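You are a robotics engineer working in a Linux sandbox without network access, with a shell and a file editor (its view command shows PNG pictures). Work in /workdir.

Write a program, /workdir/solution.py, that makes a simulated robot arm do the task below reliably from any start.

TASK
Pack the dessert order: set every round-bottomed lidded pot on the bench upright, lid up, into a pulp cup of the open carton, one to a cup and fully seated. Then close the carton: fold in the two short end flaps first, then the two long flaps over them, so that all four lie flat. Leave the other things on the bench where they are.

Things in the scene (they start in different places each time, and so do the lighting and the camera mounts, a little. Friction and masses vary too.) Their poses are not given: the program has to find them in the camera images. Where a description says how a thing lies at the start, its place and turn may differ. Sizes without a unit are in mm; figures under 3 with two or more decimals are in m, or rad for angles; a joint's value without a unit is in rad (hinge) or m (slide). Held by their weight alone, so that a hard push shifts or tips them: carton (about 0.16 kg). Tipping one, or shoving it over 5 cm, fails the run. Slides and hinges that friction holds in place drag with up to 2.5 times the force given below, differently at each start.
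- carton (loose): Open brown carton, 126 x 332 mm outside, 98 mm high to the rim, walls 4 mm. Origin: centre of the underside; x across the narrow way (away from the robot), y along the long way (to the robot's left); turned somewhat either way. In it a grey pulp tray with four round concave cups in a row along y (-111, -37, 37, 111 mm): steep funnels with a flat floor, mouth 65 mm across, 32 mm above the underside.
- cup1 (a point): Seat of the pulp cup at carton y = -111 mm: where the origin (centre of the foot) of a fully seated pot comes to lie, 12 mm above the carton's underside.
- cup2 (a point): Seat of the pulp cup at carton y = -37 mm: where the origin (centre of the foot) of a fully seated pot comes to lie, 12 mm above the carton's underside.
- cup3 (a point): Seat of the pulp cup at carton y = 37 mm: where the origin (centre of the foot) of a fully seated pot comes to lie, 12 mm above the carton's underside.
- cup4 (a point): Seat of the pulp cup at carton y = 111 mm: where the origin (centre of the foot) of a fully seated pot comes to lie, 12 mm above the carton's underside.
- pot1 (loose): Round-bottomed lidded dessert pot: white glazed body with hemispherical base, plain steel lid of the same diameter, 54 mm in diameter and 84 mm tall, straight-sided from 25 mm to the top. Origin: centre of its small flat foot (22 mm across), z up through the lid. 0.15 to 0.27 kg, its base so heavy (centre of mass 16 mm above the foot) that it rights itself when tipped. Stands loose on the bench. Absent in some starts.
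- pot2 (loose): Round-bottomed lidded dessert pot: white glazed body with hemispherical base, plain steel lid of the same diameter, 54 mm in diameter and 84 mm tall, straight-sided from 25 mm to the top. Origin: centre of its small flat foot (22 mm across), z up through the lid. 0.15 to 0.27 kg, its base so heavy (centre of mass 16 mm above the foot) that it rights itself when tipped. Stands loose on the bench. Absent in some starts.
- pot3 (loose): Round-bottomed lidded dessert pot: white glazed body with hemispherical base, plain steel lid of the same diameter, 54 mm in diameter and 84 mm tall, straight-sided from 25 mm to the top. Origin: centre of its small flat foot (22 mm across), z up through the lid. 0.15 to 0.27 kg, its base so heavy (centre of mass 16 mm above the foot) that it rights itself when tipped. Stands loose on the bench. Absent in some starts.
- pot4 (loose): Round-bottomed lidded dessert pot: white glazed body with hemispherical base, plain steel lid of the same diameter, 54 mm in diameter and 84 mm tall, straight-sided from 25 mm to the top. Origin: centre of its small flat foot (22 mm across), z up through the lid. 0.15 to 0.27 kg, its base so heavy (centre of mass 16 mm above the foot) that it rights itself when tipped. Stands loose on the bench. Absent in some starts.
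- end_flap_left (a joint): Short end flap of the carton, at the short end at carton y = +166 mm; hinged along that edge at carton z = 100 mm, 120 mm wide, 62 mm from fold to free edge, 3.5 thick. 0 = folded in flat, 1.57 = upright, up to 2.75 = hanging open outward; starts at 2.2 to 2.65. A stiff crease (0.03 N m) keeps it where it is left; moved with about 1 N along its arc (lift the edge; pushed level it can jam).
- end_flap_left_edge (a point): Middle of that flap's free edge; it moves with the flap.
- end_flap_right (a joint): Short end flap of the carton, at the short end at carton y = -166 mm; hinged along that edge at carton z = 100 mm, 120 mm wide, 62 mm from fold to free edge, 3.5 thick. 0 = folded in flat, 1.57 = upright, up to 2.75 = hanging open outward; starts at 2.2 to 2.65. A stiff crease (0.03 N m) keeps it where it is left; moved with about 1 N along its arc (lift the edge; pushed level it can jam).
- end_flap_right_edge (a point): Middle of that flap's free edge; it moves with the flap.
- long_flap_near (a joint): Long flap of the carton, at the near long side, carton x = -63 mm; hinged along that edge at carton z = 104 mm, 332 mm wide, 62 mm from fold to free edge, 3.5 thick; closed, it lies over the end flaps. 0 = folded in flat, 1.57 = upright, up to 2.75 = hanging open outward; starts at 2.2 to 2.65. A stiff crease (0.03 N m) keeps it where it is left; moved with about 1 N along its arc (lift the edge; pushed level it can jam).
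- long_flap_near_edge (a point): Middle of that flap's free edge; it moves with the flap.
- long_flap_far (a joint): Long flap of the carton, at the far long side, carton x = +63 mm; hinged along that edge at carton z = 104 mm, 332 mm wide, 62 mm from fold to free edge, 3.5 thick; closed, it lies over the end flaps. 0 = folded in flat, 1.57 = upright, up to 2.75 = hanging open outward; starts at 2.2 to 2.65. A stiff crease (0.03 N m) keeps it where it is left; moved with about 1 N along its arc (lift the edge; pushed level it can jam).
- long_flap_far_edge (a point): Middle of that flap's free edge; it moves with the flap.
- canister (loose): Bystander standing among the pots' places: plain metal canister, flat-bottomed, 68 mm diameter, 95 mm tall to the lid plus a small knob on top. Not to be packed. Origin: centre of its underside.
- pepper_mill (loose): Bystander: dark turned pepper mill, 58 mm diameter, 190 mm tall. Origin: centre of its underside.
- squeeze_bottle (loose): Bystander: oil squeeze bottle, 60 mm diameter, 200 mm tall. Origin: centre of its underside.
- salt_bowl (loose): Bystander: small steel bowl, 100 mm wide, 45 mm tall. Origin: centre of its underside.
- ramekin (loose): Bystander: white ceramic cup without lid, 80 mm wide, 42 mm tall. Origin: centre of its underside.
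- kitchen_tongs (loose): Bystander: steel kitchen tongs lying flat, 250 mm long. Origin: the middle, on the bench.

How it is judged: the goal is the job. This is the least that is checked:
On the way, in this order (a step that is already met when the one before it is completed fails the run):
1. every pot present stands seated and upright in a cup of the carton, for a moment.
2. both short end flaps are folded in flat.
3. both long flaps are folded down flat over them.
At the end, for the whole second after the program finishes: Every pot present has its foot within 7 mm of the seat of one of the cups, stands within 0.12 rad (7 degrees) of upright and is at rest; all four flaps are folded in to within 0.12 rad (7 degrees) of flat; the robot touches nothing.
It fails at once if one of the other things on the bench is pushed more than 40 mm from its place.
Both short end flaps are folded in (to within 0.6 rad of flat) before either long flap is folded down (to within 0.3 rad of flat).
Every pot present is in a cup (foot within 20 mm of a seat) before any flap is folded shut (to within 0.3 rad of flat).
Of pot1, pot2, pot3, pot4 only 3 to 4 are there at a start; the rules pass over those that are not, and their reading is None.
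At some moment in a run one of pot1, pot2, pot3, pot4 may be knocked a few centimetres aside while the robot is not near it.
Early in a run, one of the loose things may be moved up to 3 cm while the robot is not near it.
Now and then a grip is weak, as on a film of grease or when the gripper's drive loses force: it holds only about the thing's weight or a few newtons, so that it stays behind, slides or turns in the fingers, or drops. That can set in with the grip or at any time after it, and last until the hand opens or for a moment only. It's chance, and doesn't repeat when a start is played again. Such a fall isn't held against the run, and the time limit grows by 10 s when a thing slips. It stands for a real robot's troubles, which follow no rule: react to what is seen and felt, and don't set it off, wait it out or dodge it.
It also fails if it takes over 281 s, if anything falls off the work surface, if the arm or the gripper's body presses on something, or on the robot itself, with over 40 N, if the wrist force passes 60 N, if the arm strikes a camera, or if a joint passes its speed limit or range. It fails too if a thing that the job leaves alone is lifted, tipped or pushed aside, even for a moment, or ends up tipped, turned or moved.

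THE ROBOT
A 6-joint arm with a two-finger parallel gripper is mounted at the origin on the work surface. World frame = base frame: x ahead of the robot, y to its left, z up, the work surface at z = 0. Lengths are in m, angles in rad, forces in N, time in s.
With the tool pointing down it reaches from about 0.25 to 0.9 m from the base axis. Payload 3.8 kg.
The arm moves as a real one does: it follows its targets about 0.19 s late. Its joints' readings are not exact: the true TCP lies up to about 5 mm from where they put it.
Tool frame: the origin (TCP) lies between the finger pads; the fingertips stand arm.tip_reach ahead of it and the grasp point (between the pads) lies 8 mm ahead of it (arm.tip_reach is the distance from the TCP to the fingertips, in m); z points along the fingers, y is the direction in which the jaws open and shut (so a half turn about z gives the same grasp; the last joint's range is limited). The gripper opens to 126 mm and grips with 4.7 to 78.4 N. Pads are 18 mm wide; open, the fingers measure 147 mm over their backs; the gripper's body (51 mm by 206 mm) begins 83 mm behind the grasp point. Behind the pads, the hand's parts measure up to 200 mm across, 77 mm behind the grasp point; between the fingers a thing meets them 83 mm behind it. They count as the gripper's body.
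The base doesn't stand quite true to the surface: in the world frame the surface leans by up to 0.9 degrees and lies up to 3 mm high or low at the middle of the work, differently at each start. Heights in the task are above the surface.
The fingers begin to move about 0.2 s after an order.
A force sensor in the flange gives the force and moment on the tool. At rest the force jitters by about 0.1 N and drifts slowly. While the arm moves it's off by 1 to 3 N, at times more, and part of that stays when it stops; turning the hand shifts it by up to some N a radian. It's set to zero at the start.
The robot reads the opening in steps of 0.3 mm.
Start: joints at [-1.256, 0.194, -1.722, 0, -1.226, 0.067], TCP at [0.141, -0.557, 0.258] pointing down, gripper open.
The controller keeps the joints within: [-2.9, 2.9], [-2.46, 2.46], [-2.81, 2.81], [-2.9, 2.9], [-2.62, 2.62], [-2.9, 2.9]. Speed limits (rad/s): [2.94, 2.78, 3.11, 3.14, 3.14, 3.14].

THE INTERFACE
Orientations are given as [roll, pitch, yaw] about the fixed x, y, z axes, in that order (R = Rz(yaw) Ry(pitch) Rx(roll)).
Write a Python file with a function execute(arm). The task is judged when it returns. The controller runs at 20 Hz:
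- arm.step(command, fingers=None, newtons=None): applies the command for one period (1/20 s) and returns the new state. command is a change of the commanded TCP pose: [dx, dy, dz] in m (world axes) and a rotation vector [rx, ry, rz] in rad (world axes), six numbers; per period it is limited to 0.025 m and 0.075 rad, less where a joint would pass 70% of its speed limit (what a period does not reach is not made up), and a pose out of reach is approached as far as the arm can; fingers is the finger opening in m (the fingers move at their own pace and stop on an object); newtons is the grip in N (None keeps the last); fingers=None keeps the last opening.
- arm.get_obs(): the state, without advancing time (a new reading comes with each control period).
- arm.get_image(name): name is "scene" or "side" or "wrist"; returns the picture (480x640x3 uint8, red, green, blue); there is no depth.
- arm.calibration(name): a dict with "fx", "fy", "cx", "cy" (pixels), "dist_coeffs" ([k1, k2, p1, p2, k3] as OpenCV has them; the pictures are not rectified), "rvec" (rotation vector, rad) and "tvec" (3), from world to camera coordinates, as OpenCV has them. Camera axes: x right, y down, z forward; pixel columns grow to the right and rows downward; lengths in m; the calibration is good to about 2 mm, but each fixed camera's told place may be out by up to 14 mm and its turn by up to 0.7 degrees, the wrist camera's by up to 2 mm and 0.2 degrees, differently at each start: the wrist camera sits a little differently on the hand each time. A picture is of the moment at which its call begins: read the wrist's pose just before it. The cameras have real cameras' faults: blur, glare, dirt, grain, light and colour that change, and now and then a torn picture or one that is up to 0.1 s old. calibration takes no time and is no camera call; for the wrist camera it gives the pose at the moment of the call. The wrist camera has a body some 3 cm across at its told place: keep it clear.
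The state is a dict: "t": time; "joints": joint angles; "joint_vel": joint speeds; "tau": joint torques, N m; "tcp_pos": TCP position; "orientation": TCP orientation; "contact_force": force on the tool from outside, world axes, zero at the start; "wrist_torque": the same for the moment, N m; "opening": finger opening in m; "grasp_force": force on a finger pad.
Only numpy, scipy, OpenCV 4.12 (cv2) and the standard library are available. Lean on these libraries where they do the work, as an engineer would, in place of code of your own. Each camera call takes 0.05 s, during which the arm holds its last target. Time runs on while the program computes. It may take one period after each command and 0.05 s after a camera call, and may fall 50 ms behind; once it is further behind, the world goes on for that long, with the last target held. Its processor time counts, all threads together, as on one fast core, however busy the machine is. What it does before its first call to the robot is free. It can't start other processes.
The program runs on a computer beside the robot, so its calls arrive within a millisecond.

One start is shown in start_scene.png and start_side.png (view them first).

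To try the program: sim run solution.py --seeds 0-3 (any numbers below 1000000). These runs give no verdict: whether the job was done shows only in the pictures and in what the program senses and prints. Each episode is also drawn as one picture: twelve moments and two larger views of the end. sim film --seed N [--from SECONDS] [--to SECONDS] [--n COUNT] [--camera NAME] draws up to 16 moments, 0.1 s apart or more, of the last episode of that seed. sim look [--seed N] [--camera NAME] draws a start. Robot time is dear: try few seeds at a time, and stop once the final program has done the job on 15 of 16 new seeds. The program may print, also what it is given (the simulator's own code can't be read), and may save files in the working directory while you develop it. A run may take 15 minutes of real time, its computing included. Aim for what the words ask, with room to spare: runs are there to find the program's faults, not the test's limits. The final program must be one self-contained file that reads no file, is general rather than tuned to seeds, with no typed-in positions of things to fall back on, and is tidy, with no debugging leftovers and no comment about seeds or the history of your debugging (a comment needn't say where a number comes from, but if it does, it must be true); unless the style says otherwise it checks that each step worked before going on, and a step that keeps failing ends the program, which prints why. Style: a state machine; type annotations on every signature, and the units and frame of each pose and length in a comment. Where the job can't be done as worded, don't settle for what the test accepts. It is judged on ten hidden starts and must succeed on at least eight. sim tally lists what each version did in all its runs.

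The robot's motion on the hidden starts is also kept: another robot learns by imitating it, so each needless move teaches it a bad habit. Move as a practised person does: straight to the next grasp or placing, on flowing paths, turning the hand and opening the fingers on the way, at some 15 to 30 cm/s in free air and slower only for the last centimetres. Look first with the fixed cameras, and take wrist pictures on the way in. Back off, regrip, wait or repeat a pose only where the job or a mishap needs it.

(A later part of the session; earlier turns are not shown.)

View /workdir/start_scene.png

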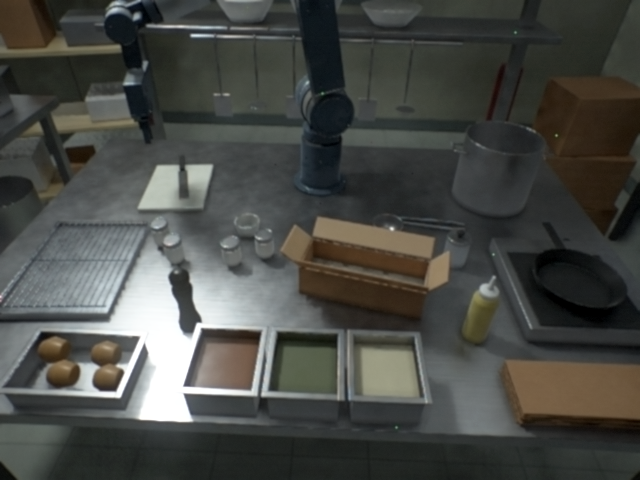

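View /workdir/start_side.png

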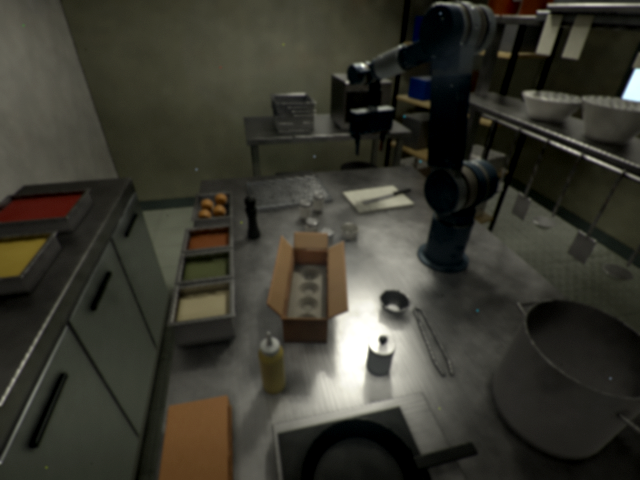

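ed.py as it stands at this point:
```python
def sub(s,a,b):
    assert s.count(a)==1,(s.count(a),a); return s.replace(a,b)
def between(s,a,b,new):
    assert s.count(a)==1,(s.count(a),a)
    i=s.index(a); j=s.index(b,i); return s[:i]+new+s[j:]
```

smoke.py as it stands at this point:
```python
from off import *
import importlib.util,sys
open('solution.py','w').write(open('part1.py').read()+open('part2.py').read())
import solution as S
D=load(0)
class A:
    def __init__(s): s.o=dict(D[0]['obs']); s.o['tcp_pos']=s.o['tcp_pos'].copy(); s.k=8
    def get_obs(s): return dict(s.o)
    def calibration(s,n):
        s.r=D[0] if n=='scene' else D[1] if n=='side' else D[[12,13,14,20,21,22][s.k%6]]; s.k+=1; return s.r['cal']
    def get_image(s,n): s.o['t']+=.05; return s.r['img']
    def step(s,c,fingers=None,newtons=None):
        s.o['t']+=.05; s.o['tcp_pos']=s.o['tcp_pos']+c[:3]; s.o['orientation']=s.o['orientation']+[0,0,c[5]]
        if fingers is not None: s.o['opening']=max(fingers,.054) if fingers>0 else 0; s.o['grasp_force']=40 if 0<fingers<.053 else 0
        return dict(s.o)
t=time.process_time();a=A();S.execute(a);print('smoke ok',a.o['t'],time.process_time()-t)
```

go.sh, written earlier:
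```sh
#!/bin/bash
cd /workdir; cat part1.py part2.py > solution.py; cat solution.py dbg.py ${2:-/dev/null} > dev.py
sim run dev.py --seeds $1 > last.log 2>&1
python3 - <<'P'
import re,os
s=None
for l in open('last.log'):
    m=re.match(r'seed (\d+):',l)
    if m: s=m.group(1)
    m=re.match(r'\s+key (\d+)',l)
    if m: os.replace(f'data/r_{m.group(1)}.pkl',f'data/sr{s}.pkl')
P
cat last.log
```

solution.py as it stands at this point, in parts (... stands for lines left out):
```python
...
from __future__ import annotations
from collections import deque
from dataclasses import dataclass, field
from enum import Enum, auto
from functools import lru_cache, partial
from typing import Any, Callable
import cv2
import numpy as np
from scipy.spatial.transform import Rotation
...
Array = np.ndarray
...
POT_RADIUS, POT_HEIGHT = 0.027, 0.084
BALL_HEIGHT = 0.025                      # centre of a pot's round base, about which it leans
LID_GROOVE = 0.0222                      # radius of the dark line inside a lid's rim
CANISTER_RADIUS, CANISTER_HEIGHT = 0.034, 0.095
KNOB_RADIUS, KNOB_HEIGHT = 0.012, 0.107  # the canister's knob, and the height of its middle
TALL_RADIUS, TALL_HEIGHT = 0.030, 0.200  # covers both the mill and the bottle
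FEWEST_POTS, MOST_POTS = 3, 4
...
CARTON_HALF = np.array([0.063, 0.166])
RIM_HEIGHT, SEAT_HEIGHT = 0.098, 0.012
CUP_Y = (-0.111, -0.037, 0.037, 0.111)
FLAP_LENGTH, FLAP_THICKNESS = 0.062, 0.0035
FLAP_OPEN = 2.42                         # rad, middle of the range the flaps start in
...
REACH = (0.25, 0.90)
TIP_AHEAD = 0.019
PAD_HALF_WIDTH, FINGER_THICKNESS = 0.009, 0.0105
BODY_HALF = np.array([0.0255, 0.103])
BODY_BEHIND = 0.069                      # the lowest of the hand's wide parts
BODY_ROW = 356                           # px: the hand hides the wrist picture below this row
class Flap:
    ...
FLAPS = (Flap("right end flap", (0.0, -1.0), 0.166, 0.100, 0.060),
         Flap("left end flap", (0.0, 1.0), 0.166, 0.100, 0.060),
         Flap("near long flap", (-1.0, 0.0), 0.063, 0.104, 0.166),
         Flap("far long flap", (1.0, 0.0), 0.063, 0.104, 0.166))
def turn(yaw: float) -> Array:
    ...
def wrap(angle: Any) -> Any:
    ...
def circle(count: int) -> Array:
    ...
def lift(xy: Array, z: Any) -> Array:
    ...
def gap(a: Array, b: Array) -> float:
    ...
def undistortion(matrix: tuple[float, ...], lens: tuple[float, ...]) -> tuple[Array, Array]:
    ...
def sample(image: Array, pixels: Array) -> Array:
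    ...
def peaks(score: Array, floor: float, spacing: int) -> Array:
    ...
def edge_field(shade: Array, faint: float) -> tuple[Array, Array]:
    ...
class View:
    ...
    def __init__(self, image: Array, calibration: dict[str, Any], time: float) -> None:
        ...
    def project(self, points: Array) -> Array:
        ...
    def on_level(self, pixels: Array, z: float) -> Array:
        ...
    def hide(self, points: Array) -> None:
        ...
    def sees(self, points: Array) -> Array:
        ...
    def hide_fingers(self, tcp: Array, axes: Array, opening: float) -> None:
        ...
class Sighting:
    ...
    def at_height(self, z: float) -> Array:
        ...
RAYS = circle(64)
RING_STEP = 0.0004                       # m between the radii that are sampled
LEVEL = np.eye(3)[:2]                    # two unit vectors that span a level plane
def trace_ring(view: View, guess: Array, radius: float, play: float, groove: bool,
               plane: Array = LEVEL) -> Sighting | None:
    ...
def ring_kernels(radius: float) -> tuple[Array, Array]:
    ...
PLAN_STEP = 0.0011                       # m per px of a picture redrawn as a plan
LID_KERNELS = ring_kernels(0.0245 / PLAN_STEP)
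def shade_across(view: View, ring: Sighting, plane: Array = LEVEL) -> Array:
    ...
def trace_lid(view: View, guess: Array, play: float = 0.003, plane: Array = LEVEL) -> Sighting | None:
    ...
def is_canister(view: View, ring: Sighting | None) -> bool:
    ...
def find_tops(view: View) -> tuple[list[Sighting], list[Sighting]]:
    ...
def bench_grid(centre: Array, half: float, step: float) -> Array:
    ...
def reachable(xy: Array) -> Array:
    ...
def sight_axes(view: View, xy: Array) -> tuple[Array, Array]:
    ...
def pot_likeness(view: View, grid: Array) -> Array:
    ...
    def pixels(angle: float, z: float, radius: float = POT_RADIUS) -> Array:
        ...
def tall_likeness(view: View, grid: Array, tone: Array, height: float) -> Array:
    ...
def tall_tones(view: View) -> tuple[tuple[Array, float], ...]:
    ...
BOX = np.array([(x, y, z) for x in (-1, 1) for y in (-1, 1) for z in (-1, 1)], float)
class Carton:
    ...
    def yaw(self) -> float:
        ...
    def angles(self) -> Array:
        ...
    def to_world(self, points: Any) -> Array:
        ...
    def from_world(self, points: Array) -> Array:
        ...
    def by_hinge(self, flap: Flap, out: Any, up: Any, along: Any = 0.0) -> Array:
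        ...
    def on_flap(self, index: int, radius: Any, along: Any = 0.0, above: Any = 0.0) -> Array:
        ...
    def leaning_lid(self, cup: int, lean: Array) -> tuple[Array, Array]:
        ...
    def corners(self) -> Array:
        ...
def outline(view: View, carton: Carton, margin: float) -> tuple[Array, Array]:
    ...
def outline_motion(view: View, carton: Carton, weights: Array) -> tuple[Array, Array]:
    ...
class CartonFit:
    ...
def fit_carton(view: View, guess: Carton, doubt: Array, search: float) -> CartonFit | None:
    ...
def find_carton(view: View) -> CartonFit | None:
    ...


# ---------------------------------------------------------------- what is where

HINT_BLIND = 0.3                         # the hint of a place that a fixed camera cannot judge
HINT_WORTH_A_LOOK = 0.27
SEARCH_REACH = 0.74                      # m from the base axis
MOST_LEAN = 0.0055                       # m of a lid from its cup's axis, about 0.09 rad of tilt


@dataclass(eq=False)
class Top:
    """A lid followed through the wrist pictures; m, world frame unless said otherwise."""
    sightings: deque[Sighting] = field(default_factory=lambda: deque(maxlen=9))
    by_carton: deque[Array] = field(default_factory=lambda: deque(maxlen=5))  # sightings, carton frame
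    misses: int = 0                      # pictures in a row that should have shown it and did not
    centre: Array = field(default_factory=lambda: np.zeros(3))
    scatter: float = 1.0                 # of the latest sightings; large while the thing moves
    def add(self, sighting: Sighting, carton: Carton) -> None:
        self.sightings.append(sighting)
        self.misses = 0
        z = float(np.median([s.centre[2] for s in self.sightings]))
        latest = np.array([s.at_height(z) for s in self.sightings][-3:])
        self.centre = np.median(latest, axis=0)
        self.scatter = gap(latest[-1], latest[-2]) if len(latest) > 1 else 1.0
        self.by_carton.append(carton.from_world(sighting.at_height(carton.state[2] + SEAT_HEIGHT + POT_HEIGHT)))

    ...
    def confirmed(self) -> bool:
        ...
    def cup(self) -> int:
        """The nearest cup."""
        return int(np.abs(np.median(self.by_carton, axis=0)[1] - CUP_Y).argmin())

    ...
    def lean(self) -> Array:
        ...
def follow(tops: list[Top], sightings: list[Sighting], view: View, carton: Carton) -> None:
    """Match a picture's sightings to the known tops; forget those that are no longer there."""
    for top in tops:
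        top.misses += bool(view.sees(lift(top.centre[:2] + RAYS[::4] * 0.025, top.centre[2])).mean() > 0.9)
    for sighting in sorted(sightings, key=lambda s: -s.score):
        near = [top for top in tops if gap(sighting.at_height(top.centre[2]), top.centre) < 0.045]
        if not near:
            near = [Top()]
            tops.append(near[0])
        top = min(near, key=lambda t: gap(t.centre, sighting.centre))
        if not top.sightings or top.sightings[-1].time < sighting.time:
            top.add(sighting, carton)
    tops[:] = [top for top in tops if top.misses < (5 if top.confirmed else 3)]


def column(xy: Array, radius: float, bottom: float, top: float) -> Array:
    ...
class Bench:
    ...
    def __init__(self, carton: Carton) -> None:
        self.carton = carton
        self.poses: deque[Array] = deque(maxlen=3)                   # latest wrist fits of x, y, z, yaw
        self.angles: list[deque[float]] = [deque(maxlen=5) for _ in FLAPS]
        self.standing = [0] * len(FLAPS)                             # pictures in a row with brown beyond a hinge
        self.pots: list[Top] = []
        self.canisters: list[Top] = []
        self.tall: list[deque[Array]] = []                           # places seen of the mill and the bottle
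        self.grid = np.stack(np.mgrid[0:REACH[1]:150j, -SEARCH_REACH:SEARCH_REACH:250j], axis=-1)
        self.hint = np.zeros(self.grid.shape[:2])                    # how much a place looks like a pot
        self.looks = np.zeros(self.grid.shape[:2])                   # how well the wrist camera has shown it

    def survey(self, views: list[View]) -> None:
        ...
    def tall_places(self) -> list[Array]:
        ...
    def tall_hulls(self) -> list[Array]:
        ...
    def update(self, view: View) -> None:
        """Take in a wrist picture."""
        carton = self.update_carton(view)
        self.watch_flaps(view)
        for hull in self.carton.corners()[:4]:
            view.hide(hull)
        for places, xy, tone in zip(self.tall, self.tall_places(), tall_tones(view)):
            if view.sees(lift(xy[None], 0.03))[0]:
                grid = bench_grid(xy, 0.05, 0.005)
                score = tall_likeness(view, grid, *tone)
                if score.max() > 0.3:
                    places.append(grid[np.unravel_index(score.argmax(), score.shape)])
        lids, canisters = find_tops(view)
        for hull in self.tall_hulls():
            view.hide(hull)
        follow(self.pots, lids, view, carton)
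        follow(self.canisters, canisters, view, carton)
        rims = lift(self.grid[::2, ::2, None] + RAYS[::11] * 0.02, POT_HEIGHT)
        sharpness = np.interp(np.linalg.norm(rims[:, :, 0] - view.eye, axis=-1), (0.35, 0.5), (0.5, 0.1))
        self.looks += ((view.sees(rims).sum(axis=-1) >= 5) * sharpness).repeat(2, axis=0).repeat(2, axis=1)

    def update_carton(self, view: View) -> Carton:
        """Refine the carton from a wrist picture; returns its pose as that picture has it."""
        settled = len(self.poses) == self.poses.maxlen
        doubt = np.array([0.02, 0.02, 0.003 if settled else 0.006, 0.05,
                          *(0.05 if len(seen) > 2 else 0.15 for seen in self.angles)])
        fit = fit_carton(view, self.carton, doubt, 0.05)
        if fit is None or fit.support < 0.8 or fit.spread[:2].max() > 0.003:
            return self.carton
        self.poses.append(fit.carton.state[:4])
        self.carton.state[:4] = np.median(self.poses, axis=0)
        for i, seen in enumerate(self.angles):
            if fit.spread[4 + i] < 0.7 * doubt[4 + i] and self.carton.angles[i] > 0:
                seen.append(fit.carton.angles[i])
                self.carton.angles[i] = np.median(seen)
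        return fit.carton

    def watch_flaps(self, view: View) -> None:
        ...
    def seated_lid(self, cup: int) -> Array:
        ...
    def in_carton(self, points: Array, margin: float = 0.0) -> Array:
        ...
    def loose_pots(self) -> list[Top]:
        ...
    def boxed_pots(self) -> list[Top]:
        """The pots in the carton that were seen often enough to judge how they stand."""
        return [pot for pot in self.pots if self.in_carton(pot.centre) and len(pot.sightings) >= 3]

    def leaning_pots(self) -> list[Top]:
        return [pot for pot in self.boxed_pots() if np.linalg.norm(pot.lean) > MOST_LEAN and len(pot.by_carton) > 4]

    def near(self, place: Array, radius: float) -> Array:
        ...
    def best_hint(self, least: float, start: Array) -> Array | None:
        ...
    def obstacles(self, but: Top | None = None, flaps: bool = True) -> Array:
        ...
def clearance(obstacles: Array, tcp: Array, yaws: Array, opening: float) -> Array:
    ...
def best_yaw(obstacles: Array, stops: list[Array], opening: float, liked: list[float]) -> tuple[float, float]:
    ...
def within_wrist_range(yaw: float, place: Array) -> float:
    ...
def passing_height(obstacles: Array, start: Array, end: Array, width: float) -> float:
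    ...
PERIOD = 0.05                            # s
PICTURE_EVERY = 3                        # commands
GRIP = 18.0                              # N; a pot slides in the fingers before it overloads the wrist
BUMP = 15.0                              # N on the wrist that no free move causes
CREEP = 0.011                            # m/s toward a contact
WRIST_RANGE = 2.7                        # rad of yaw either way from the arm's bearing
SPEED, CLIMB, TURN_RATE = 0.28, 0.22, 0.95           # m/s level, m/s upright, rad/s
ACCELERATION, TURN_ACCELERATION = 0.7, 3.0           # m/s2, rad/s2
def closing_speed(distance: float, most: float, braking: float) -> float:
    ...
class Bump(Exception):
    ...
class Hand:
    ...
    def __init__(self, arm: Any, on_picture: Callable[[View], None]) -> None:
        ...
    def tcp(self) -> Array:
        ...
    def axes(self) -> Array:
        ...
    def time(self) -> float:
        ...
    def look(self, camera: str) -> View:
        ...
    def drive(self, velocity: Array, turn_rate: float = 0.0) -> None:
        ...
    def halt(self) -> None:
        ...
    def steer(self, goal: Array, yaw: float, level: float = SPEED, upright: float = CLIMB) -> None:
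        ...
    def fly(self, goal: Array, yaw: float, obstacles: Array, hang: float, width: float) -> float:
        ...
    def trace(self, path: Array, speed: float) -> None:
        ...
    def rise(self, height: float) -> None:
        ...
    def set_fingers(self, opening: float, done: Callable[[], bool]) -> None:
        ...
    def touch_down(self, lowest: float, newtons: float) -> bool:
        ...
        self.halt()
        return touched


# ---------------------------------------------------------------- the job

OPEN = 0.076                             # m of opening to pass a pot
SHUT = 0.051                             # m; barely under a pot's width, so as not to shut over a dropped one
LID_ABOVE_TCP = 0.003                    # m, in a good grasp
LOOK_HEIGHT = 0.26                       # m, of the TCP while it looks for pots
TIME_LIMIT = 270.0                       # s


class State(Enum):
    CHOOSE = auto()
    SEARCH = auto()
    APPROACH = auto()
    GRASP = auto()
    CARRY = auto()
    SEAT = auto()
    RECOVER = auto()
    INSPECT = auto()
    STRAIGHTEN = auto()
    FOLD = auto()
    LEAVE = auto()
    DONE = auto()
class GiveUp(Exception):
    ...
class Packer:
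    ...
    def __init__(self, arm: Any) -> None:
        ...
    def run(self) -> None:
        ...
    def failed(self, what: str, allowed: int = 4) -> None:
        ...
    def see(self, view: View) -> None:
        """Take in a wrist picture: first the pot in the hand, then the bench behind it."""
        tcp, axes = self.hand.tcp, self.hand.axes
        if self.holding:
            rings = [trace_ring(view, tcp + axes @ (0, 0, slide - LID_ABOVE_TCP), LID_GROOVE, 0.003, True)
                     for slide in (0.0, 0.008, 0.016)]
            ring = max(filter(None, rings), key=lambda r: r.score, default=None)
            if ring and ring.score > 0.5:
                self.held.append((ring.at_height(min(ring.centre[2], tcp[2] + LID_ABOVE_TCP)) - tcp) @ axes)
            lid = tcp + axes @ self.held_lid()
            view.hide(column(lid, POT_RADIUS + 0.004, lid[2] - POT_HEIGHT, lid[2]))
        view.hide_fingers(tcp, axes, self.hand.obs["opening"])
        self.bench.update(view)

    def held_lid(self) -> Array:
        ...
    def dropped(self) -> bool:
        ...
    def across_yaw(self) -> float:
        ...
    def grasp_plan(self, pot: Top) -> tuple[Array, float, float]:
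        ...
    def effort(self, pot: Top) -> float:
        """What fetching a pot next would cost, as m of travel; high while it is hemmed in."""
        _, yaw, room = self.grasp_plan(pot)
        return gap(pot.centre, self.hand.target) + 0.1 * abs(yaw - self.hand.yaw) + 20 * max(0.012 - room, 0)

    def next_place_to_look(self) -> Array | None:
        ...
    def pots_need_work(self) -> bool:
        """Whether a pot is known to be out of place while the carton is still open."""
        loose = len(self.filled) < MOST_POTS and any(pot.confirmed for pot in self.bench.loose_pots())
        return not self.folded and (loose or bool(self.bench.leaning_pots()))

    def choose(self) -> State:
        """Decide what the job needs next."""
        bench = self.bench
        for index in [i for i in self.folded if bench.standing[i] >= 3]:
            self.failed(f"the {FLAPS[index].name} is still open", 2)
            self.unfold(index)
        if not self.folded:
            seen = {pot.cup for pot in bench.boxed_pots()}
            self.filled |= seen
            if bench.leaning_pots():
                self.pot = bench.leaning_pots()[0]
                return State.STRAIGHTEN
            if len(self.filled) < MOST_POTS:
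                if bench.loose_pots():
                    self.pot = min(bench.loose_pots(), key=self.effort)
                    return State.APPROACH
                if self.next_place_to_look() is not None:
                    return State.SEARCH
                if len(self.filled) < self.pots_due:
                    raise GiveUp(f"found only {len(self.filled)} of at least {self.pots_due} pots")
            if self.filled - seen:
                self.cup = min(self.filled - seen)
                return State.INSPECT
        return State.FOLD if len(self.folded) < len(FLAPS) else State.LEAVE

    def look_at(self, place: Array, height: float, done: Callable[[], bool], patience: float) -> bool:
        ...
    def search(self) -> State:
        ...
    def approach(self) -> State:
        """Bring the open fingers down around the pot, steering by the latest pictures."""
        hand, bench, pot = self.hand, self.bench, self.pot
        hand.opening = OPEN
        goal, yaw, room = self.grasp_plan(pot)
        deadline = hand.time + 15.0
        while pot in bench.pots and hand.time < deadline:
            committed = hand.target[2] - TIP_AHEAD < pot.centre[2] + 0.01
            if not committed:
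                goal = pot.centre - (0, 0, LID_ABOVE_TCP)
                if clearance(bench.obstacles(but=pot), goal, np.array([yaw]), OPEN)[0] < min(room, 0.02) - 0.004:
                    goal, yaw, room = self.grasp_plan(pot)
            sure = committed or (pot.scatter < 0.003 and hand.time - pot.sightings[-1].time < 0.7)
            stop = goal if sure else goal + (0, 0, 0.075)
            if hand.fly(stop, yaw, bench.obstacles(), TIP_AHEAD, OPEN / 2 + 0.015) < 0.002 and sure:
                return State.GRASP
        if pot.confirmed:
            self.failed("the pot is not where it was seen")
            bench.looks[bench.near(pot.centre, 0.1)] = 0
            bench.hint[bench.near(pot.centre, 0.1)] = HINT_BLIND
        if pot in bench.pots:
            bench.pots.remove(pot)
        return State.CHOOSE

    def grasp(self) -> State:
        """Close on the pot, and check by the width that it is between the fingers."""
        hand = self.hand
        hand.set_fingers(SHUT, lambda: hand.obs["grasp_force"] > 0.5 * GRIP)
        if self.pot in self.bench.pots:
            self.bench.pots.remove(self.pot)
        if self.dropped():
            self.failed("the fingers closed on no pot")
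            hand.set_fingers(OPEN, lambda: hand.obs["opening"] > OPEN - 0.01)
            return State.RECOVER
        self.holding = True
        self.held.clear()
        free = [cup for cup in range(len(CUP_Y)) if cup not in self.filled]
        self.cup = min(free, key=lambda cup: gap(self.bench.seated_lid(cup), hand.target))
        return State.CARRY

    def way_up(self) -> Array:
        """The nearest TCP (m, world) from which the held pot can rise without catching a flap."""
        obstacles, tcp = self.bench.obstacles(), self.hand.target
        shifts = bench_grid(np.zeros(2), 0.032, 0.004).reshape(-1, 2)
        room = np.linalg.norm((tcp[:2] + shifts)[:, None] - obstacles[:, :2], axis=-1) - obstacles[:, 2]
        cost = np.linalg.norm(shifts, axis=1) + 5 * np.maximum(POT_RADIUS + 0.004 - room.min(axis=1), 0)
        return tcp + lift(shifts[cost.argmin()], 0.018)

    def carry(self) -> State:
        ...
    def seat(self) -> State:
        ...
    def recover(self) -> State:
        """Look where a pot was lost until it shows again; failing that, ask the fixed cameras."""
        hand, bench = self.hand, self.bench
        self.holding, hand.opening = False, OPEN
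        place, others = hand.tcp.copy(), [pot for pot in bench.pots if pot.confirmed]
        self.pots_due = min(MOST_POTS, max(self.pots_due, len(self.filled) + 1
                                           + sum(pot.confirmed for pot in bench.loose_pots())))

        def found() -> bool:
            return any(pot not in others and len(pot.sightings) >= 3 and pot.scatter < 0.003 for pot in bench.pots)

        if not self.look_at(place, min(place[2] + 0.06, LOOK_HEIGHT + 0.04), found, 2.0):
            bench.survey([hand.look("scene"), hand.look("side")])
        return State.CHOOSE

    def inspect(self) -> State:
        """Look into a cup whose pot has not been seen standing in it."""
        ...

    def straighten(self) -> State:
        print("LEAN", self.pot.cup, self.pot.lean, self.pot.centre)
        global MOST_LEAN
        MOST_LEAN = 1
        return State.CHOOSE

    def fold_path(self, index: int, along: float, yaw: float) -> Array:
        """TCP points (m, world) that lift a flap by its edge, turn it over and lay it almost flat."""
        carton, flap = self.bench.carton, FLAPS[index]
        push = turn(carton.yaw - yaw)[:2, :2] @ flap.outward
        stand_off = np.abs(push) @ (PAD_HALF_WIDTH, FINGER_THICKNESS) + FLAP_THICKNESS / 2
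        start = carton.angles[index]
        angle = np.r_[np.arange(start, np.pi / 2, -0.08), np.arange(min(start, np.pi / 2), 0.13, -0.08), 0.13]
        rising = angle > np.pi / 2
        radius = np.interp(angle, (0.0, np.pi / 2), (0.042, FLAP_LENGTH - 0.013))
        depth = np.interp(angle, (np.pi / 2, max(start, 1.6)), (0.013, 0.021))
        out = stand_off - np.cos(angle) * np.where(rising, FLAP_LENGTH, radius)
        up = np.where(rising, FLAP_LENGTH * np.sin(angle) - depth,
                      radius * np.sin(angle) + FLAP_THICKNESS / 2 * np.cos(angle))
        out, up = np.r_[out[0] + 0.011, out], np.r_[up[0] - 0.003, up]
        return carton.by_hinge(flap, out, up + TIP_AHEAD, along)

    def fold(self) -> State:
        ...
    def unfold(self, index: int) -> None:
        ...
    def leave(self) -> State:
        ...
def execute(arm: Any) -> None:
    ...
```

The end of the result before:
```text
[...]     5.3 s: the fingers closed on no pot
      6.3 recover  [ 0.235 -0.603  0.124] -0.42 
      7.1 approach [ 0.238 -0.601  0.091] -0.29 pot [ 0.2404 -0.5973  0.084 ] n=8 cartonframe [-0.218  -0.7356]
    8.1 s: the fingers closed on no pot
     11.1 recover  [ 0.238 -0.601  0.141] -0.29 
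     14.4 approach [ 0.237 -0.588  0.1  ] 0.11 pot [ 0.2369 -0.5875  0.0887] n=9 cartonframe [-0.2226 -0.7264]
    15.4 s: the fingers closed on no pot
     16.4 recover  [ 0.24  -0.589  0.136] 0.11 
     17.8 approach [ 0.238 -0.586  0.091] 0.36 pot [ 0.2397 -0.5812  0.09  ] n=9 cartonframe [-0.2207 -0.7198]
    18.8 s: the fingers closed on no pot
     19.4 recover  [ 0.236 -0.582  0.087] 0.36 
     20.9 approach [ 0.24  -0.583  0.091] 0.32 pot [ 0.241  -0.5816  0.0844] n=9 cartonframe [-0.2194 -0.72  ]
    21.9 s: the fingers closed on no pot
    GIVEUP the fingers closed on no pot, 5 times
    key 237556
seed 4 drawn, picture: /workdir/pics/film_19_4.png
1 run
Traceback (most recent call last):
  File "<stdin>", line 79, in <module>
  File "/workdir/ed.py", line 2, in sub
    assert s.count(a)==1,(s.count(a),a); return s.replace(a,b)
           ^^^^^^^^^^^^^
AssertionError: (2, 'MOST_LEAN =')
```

```bash
cd /workdir; cat > p.py <<'E'
from ed import *
s=open('part2.py').read()
s=sub(s,"        self.by_carton.append(carton.from_world(sighting.at_height(carton.state[2] + SEAT_HEIGHT + POT_HEIGHT)))\n",
"""        upright = carton.from_world(sighting.at_height(carton.state[2] + SEAT_HEIGHT + POT_HEIGHT))
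        cup = nearest_cup(upright)
        sunk = carton.leaning_lid(cup, upright[:2] - (0.0, CUP_Y[cup]))[0][2]    # a leaning lid lies lower
        self.by_carton.append(carton.from_world(sighting.at_height(sunk)))
""")
s=sub(s,"        return int(np.abs(np.median(self.by_carton, axis=0)[1] - CUP_Y).argmin())","        return nearest_cup(np.median(self.by_carton, axis=0))")
s=sub(s,"@dataclass(eq=False)\nclass Top",'''def nearest_cup(point: Array) -> int:
    """The cup nearest a point (m, carton frame)."""
    return int(np.abs(point[1] - np.array(CUP_Y)).argmin())


@dataclass(eq=False)
class Top''')
s=sub(s,"MOST_LEAN = 0.0055","LID_NEW, LID_AGAIN, LID_MAYBE = 1.5, -0.5, -3.5      # log odds to accept a new lid, a known one, a doubt\nMOST_LEAN = 0.0055")
s=sub(s,"key=lambda s: -s.score):","key=lambda s: -s.odds):")
s=between(s,"        lids, canisters = find_tops(view)","        rims = ",'''        for hull in self.tall_hulls():
            view.hide(hull)
        rings, canisters = find_tops(view)
        follow(self.canisters, canisters, view, carton)
        if self.suspect_cup is not None:
            rings += self.find_leaning_lid(view, carton, self.suspect_cup)
        for ring in rings:
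            if ring.odds > LID_MAYBE:                                # such a place must not count as empty
                view.hide(lift(ring.centre[:2] + RAYS[::8] * 0.026, ring.centre[2]))
        follow(self.pots, [ring for ring in rings if self.is_lid(ring)], view, carton)
''')
s=sub(s,"    def update_carton(",'''    def is_lid(self, ring: Sighting) -> bool:
        """Whether to take a ring for a pot's lid; one is taken more readily where a pot is known."""
        place = ring.at_height(POT_HEIGHT)
        if any(gap(place, top.centre) < 0.04 for top in self.canisters if top.confirmed):
            return False
        known = any(gap(ring.at_height(pot.centre[2]), pot.centre) < 0.008 for pot in self.pots)
        return ring.odds > LID_AGAIN if known else ring.odds > LID_NEW and ring.shown > 0.7

    @staticmethod
    def find_leaning_lid(view: View, carton: Carton, cup: int) -> list[Sighting]:
        """The best ring, if any, of all the ways in which a pot could lean in a cup."""
        leans = [lean for lean in bench_grid(np.zeros(2), 0.04, 0.008).reshape(-1, 2) if np.hypot(*lean) < 0.045]
        poses = (carton.leaning_lid(cup, lean) for lean in leans)
        rings = filter(None, (trace_lid(view, centre, 0.004, plane) for centre, plane in poses))
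        return sorted(rings, key=lambda ring: -ring.odds)[:1]

    def update_carton(''')
s=sub(s,"        self.canisters: list[Top] = []\n","        self.suspect_cup: int | None = None                          # to be searched for a leaning pot\n        self.canisters: list[Top] = []\n")
s=sub(s,"and len(pot.sightings) >= 3]","and len(pot.sightings) >= 4]")
s=sub(s,"""        return [pot for pot in self.boxed_pots() if np.linalg.norm(pot.lean) > MOST_LEAN and len(pot.by_carton) > 4]""",
'''        """The pots that lean in their cups and are not under a folded flap."""
        shut = self.carton.angles == 0
        covered = (shut[[0, 2, 3]].any(), shut[2:].any(), shut[2:].any(), shut[1:].any())
        return [pot for pot in self.boxed_pots() if np.linalg.norm(pot.lean) > MOST_LEAN and not covered[pot.cup]]''')
s=sub(s,"""            rings = [trace_ring(view, tcp + axes @ (0, 0, slide - LID_ABOVE_TCP), LID_GROOVE, 0.003, True)
                     for slide in (0.0, 0.008, 0.016)]""","""            rings = [trace_lid(view, tcp + axes @ (0, 0, slide - LID_ABOVE_TCP)) for slide in (0.0, 0.008, 0.016)]""")
s=sub(s,"if ring and ring.score > 0.5:","if ring and ring.score > 0.7:")
s=sub(s,"return gap(pot.centre, self.hand.target) + 0.1 * abs(yaw - self.hand.yaw) + 20 * max(0.012 - room, 0)","return (gap(pot.centre, self.hand.target) + 0.1 * abs(yaw - self.hand.yaw)\n                + 20 * max(0.012 - room, 0) + 0.3 * (not pot.confirmed))")
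s=sub(s,"is known to be out of place while the carton is still open.","is known to be out of place while that can still be put right.")
s=sub(s,"return not self.folded and (loose or bool(self.bench.leaning_pots()))","return (loose and not self.folded) or bool(self.bench.leaning_pots())")
s=between(s,"        if not self.folded:\n            seen","            if len(self.filled) < MOST_POTS:\n                if bench.loose",'''        seen = {pot.cup for pot in bench.boxed_pots()}
        self.filled |= seen
        if bench.leaning_pots():
            self.pot = bench.leaning_pots()[0]
            return State.STRAIGHTEN
        if not self.folded:
''')
s=sub(s,"""        while pot in bench.pots and hand.time < deadline:
            committed = hand.target[2] - TIP_AHEAD < pot.centre[2] + 0.01
""","""        committed = False                                            # once the fingers are about to pass the lid
        while (committed or pot in bench.pots) and hand.time < deadline:
""")
s=sub(s,"            stop = goal if sure else","            committed = sure and gap(goal, hand.target) < 0.004 and hand.target[2] < goal[2] + 0.03\n            stop = goal if sure else")
s=between(s,"        free = [cup for cup in range(len(CUP_Y))","        return State.CARRY",'''        self.cup = self.cup_for(hand.target)
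''')
s=sub(s,"    def way_up(",'''    def cup_for(self, place: Array) -> int:
        """A free cup for the pot from `place` (m, world), leaving nearer ones for the pots beside it.

        That way no pot is carried over a packed one.
        """
        bench = self.bench
        free = sorted(set(range(len(CUP_Y))) - self.filled, key=lambda cup: gap(bench.seated_lid(cup), place))
        side = bench.carton.from_world(place)[1]
        beside = sum(bench.carton.from_world(pot.centre)[1] * side > 0 for pot in bench.loose_pots())
        return free[min(beside, len(free) - 1)]

    def way_up(''')
s=between(s,"        if not self.look_at(place, min(place[2] + 0.06","    def fold_path(",'''        height = min(place[2] + 0.06, LOOK_HEIGHT + 0.04)
        if self.look_at(place, height, found, 1.2):
            return State.CHOOSE
        if bench.in_carton(place, FLAP_LENGTH + 0.05):
            free = set(range(len(CUP_Y))) - self.filled
            for cup in sorted(free, key=lambda cup: gap(bench.seated_lid(cup), place)):
                if self.look_into(cup, found):
                    return State.CHOOSE
        bench.survey([hand.look("scene"), hand.look("side")])
        bench.hint[bench.near(place, 0.2)] += 0.15
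        return State.CHOOSE

    def look_into(self, cup: int, done: Callable[[], bool]) -> bool:
        """Hover over a cup until `done`; if that takes long, allow for a pot that leans far over."""
        place = self.bench.seated_lid(cup)
        if not self.look_at(place, 0.2, done, 0.4):
            self.bench.suspect_cup = cup
            self.look_at(place, 0.2, done, 1.8)
            self.bench.suspect_cup = None
        return done()

    def inspect(self) -> State:
        """Look into a cup whose pot has not been seen standing in it."""
        if not self.look_into(self.cup, lambda: any(pot.cup == self.cup for pot in self.bench.boxed_pots())):
            self.failed("a pot is missing from its cup", 2)
            self.pots_due = max(self.pots_due, len(self.filled))
            self.filled.remove(self.cup)
        return State.CHOOSE

    def straighten(self) -> State:
        """Right a leaning pot: straddle its lid, push it over the cup's axis, squeeze and let go."""
        hand, bench, pot = self.hand, self.bench, self.pot
        self.failed("a pot leans in its cup", 6)
        self.cup = pot.cup
        axis = bench.seated_lid(self.cup) - (0, 0, LID_ABOVE_TCP + 0.003)
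        lean = turn(bench.carton.yaw) @ lift(pot.lean, 0.0)
        obstacles, plans = bench.obstacles(but=pot), []
        for yaw in {within_wrist_range(hand.yaw + twist, axis) for twist in np.arange(-1.6, 1.6, 0.1)}:
            left = turn(yaw)[:, 0] * (turn(yaw)[:, 0] @ lean)        # the lean that such a squeeze leaves
            room = min(clearance(obstacles, axis + at, np.array([yaw]), NARROW)[0] for at in (lean, left))
            cost = np.linalg.norm(left) + 5 * max(0.003 - room, 0) + 0.001 * abs(yaw - hand.yaw)
            plans.append((cost, yaw, axis + left))
        _, yaw, end = min(plans, key=lambda plan: plan[0])
        hand.opening = NARROW
        while hand.fly(axis + lean, yaw, bench.obstacles(), TIP_AHEAD, NARROW / 2 + 0.015) > 0.002:
            pass
        hand.trace(np.array([axis + lean, end]), 0.05)
        hand.set_fingers(SHUT, lambda: hand.obs["grasp_force"] > 0.8 * GRIP)
        hand.set_fingers(NARROW, lambda: hand.obs["opening"] > 2 * POT_RADIUS + 0.004)
        bench.pots = [other for other in bench.pots if gap(other.centre, axis) > 0.05]
        hand.rise(0.04)
        return State.INSPECT

''')
s=sub(s,"SHUT = 0.051","NARROW = 0.068                           # m of opening to pass a pot inside the carton\nSHUT = 0.051")
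s=sub(s,"pot not in others and len(pot.sightings) >= 3","pot not in others and len(pot.sightings) >= 4")
open('part2.py','w').write(s)
E
python3 p.py && python3 smoke.py > sm.log && tail -2 sm.log && ./go.sh 4 inj1.py
```

```text
Stopped: the pot was not felt to reach its seat, 5 times.
smoke ok 43.54999999999966 10.139254730000001
seed 4: ran (59.86 s, 1.01 s of it while the program computed)
  peaks (forces smoothed over 0.04 s; joint_speed as a share of its limit): {'wrist_N': 22.94, 'joint_speed': 0.33}
  printed:
      1.9 search   [ 0.282 -0.374  0.302] -1.32 
      3.7 approach [ 0.441 -0.481  0.099] -1.53 pot [ 0.4382 -0.4785  0.0879] n=8 cartonframe [-0.037  -0.5924]
       inject drop 7.6417 [-0.     -0.0145  0.0409]
    7.9 s: the pot slipped out of the fingers
      7.9 carry    [0.558 0.147 0.113] -1.53 cup 2 held [ 0.0002  0.0005 -0.0013] 3 carton [ 0.5519  0.1118  0.0006 -0.1378  2.5428  2.2536  2.2323  2.5871]
      8.6 recover  [0.558 0.147 0.167] -1.53 c2[-2.5 -1.9]z99n4
     11.1 approach [ 0.662 -0.242  0.096] -1.30 pot [ 0.6608 -0.2422  0.0862] n=8 cartonframe [ 0.1574 -0.3351]
       inject drop 14.1917 [ 0.0098 -0.0336  0.1516]
    14.5 s: the pot slipped out of the fingers
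     14.5 carry    [0.569 0.22  0.201] -1.41 cup 3 held [ 0.0009  0.0005 -0.0003] 3 carton [ 0.5502  0.1125 -0.0003 -0.1277  2.5414  2.2536  2.2287  2.6109]
     15.4 recover  [0.569 0.22  0.26 ] -1.41 c2[-0.5  0.5]z98n9 c3[-1.2  0. ]z99n4
     18.5 approach [ 0.34  -0.274  0.095] -1.55 pot [ 0.3392 -0.2735  0.0875] n=9 cartonframe [-0.1629 -0.4061]
    19.4 s: the pot slipped out of the fingers
     19.4 carry    [ 0.336 -0.271  0.119] -1.55 cup 1 held [ 0.     0.    -0.003] 0 carton [ 0.5502  0.1097  0.0024 -0.1218  2.5414  2.2536  2.2252  2.6109]
     20.0 recover  [ 0.336 -0.271  0.18 ] -1.55 c2[-0.5  0.6]z95n9 c3[-0.7  0.1]z96n7
     21.0 approach [ 0.333 -0.27   0.096] -1.63 pot [ 0.3323 -0.2699  0.0879] n=8 cartonframe [-0.1702 -0.4033]
       inject drop 23.7417 [-0.0323 -0.0538  0.1792]
    24.0 s: the pot slipped out of the fingers
     24.0 carry    [0.537 0.058 0.242] -1.63 cup 1 held [ 0.0006  0.0004 -0.0006] 3 carton [ 0.5496  0.1103  0.0014 -0.1218  2.5251  2.2536  2.2186  2.6109]
     24.9 recover  [0.537 0.057 0.299] -1.63 c2[-2.1 -0.6]z97n9 c3[-0.7  0.1]z97n7 c1[ -7.5 -18.1]z98n4
    24.9 s: a pot leans in its cup
     28.0 straighten [0.544 0.073 0.108] -0.53 c2[-2.2 -0.6]z101n9 c3[-0.7  0.1]z99n7 c1[-2.3 -2.5]z79n1
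     28.5 inspect  [0.547 0.073 0.189] -0.53 c2[-2.2 -0.6]z101n9 c3[-0.7  0.1]z99n7 c1[-1.3 -2.1]z79n4
     31.4 approach [ 0.489 -0.402  0.093] -1.09 pot [ 0.488  -0.4013  0.0866] n=9 cartonframe [-0.0178 -0.528 ]
       inject drop 34.8917 [ 0.0001 -0.0014  0.0679]
    35.2 s: the pot slipped out of the fingers
     35.2 carry    [0.548 0.011 0.124] -1.37 cup 0 held [ 0.0006  0.0009 -0.0022] 3 carton [ 0.5581  0.1213  0.0004 -0.1011  2.5356  2.2536  2.2272  2.599 ]
     36.1 recover  [0.548 0.011 0.184] -1.37 c2[-2.2 -0.6]z100n9 c3[-0.7  0.1]z97n7 c1[ -1.5 -18.4]z78n9 c0[ 0.  -0.3]z98n4
    36.1 s: a pot leans in its cup
     38.9 straighten [0.559 0.074 0.108] -0.87 c2[-2.2 -0.6]z100n9 c3[-0.7  0.1]z97n7 c0[-0.1 -1.2]z98n9 c1[ 8.  -8.7]z85n1
     39.4 inspect  [0.556 0.083 0.19 ] -0.87 c2[-2.2 -0.6]z100n9 c3[-0.7  0.1]z98n7 c0[-0.2 -0.7]z98n9 c1[-1.5 -3.2]z100n4
          touch True z-lowest 9.1mm [-2.1 -0.7 15.6]
     43.5 fold     [ 0.546 -0.018  0.125] -0.90 
          touch True z-lowest 8.9mm [-1.4 -1.2 14.8]
     48.5 fold     [0.571 0.26  0.124] -0.56 
          touch True z-lowest 8.4mm [ 0.4  0.6 22. ]
     52.8 fold     [0.523 0.127 0.129] -0.55 
          touch True z-lowest 8.5mm [-2.9  1.  17.7]
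     57.1 fold     [0.593 0.119 0.128] -0.53 
     58.2 leave    [0.593 0.119 0.256] -0.53 c2[-0.9 -2. ]z100n9 c3[ 0.2 -0.5]z97n9 c0[ 0.1 -0.4]z100n9 c1[-0.7 -3.6]z96n9 standing [0, 0, 0, 0]
    DONE 58.2417
    key 237556
seed 4 drawn, picture: /workdir/pics/film_20_4.png
1 run
```

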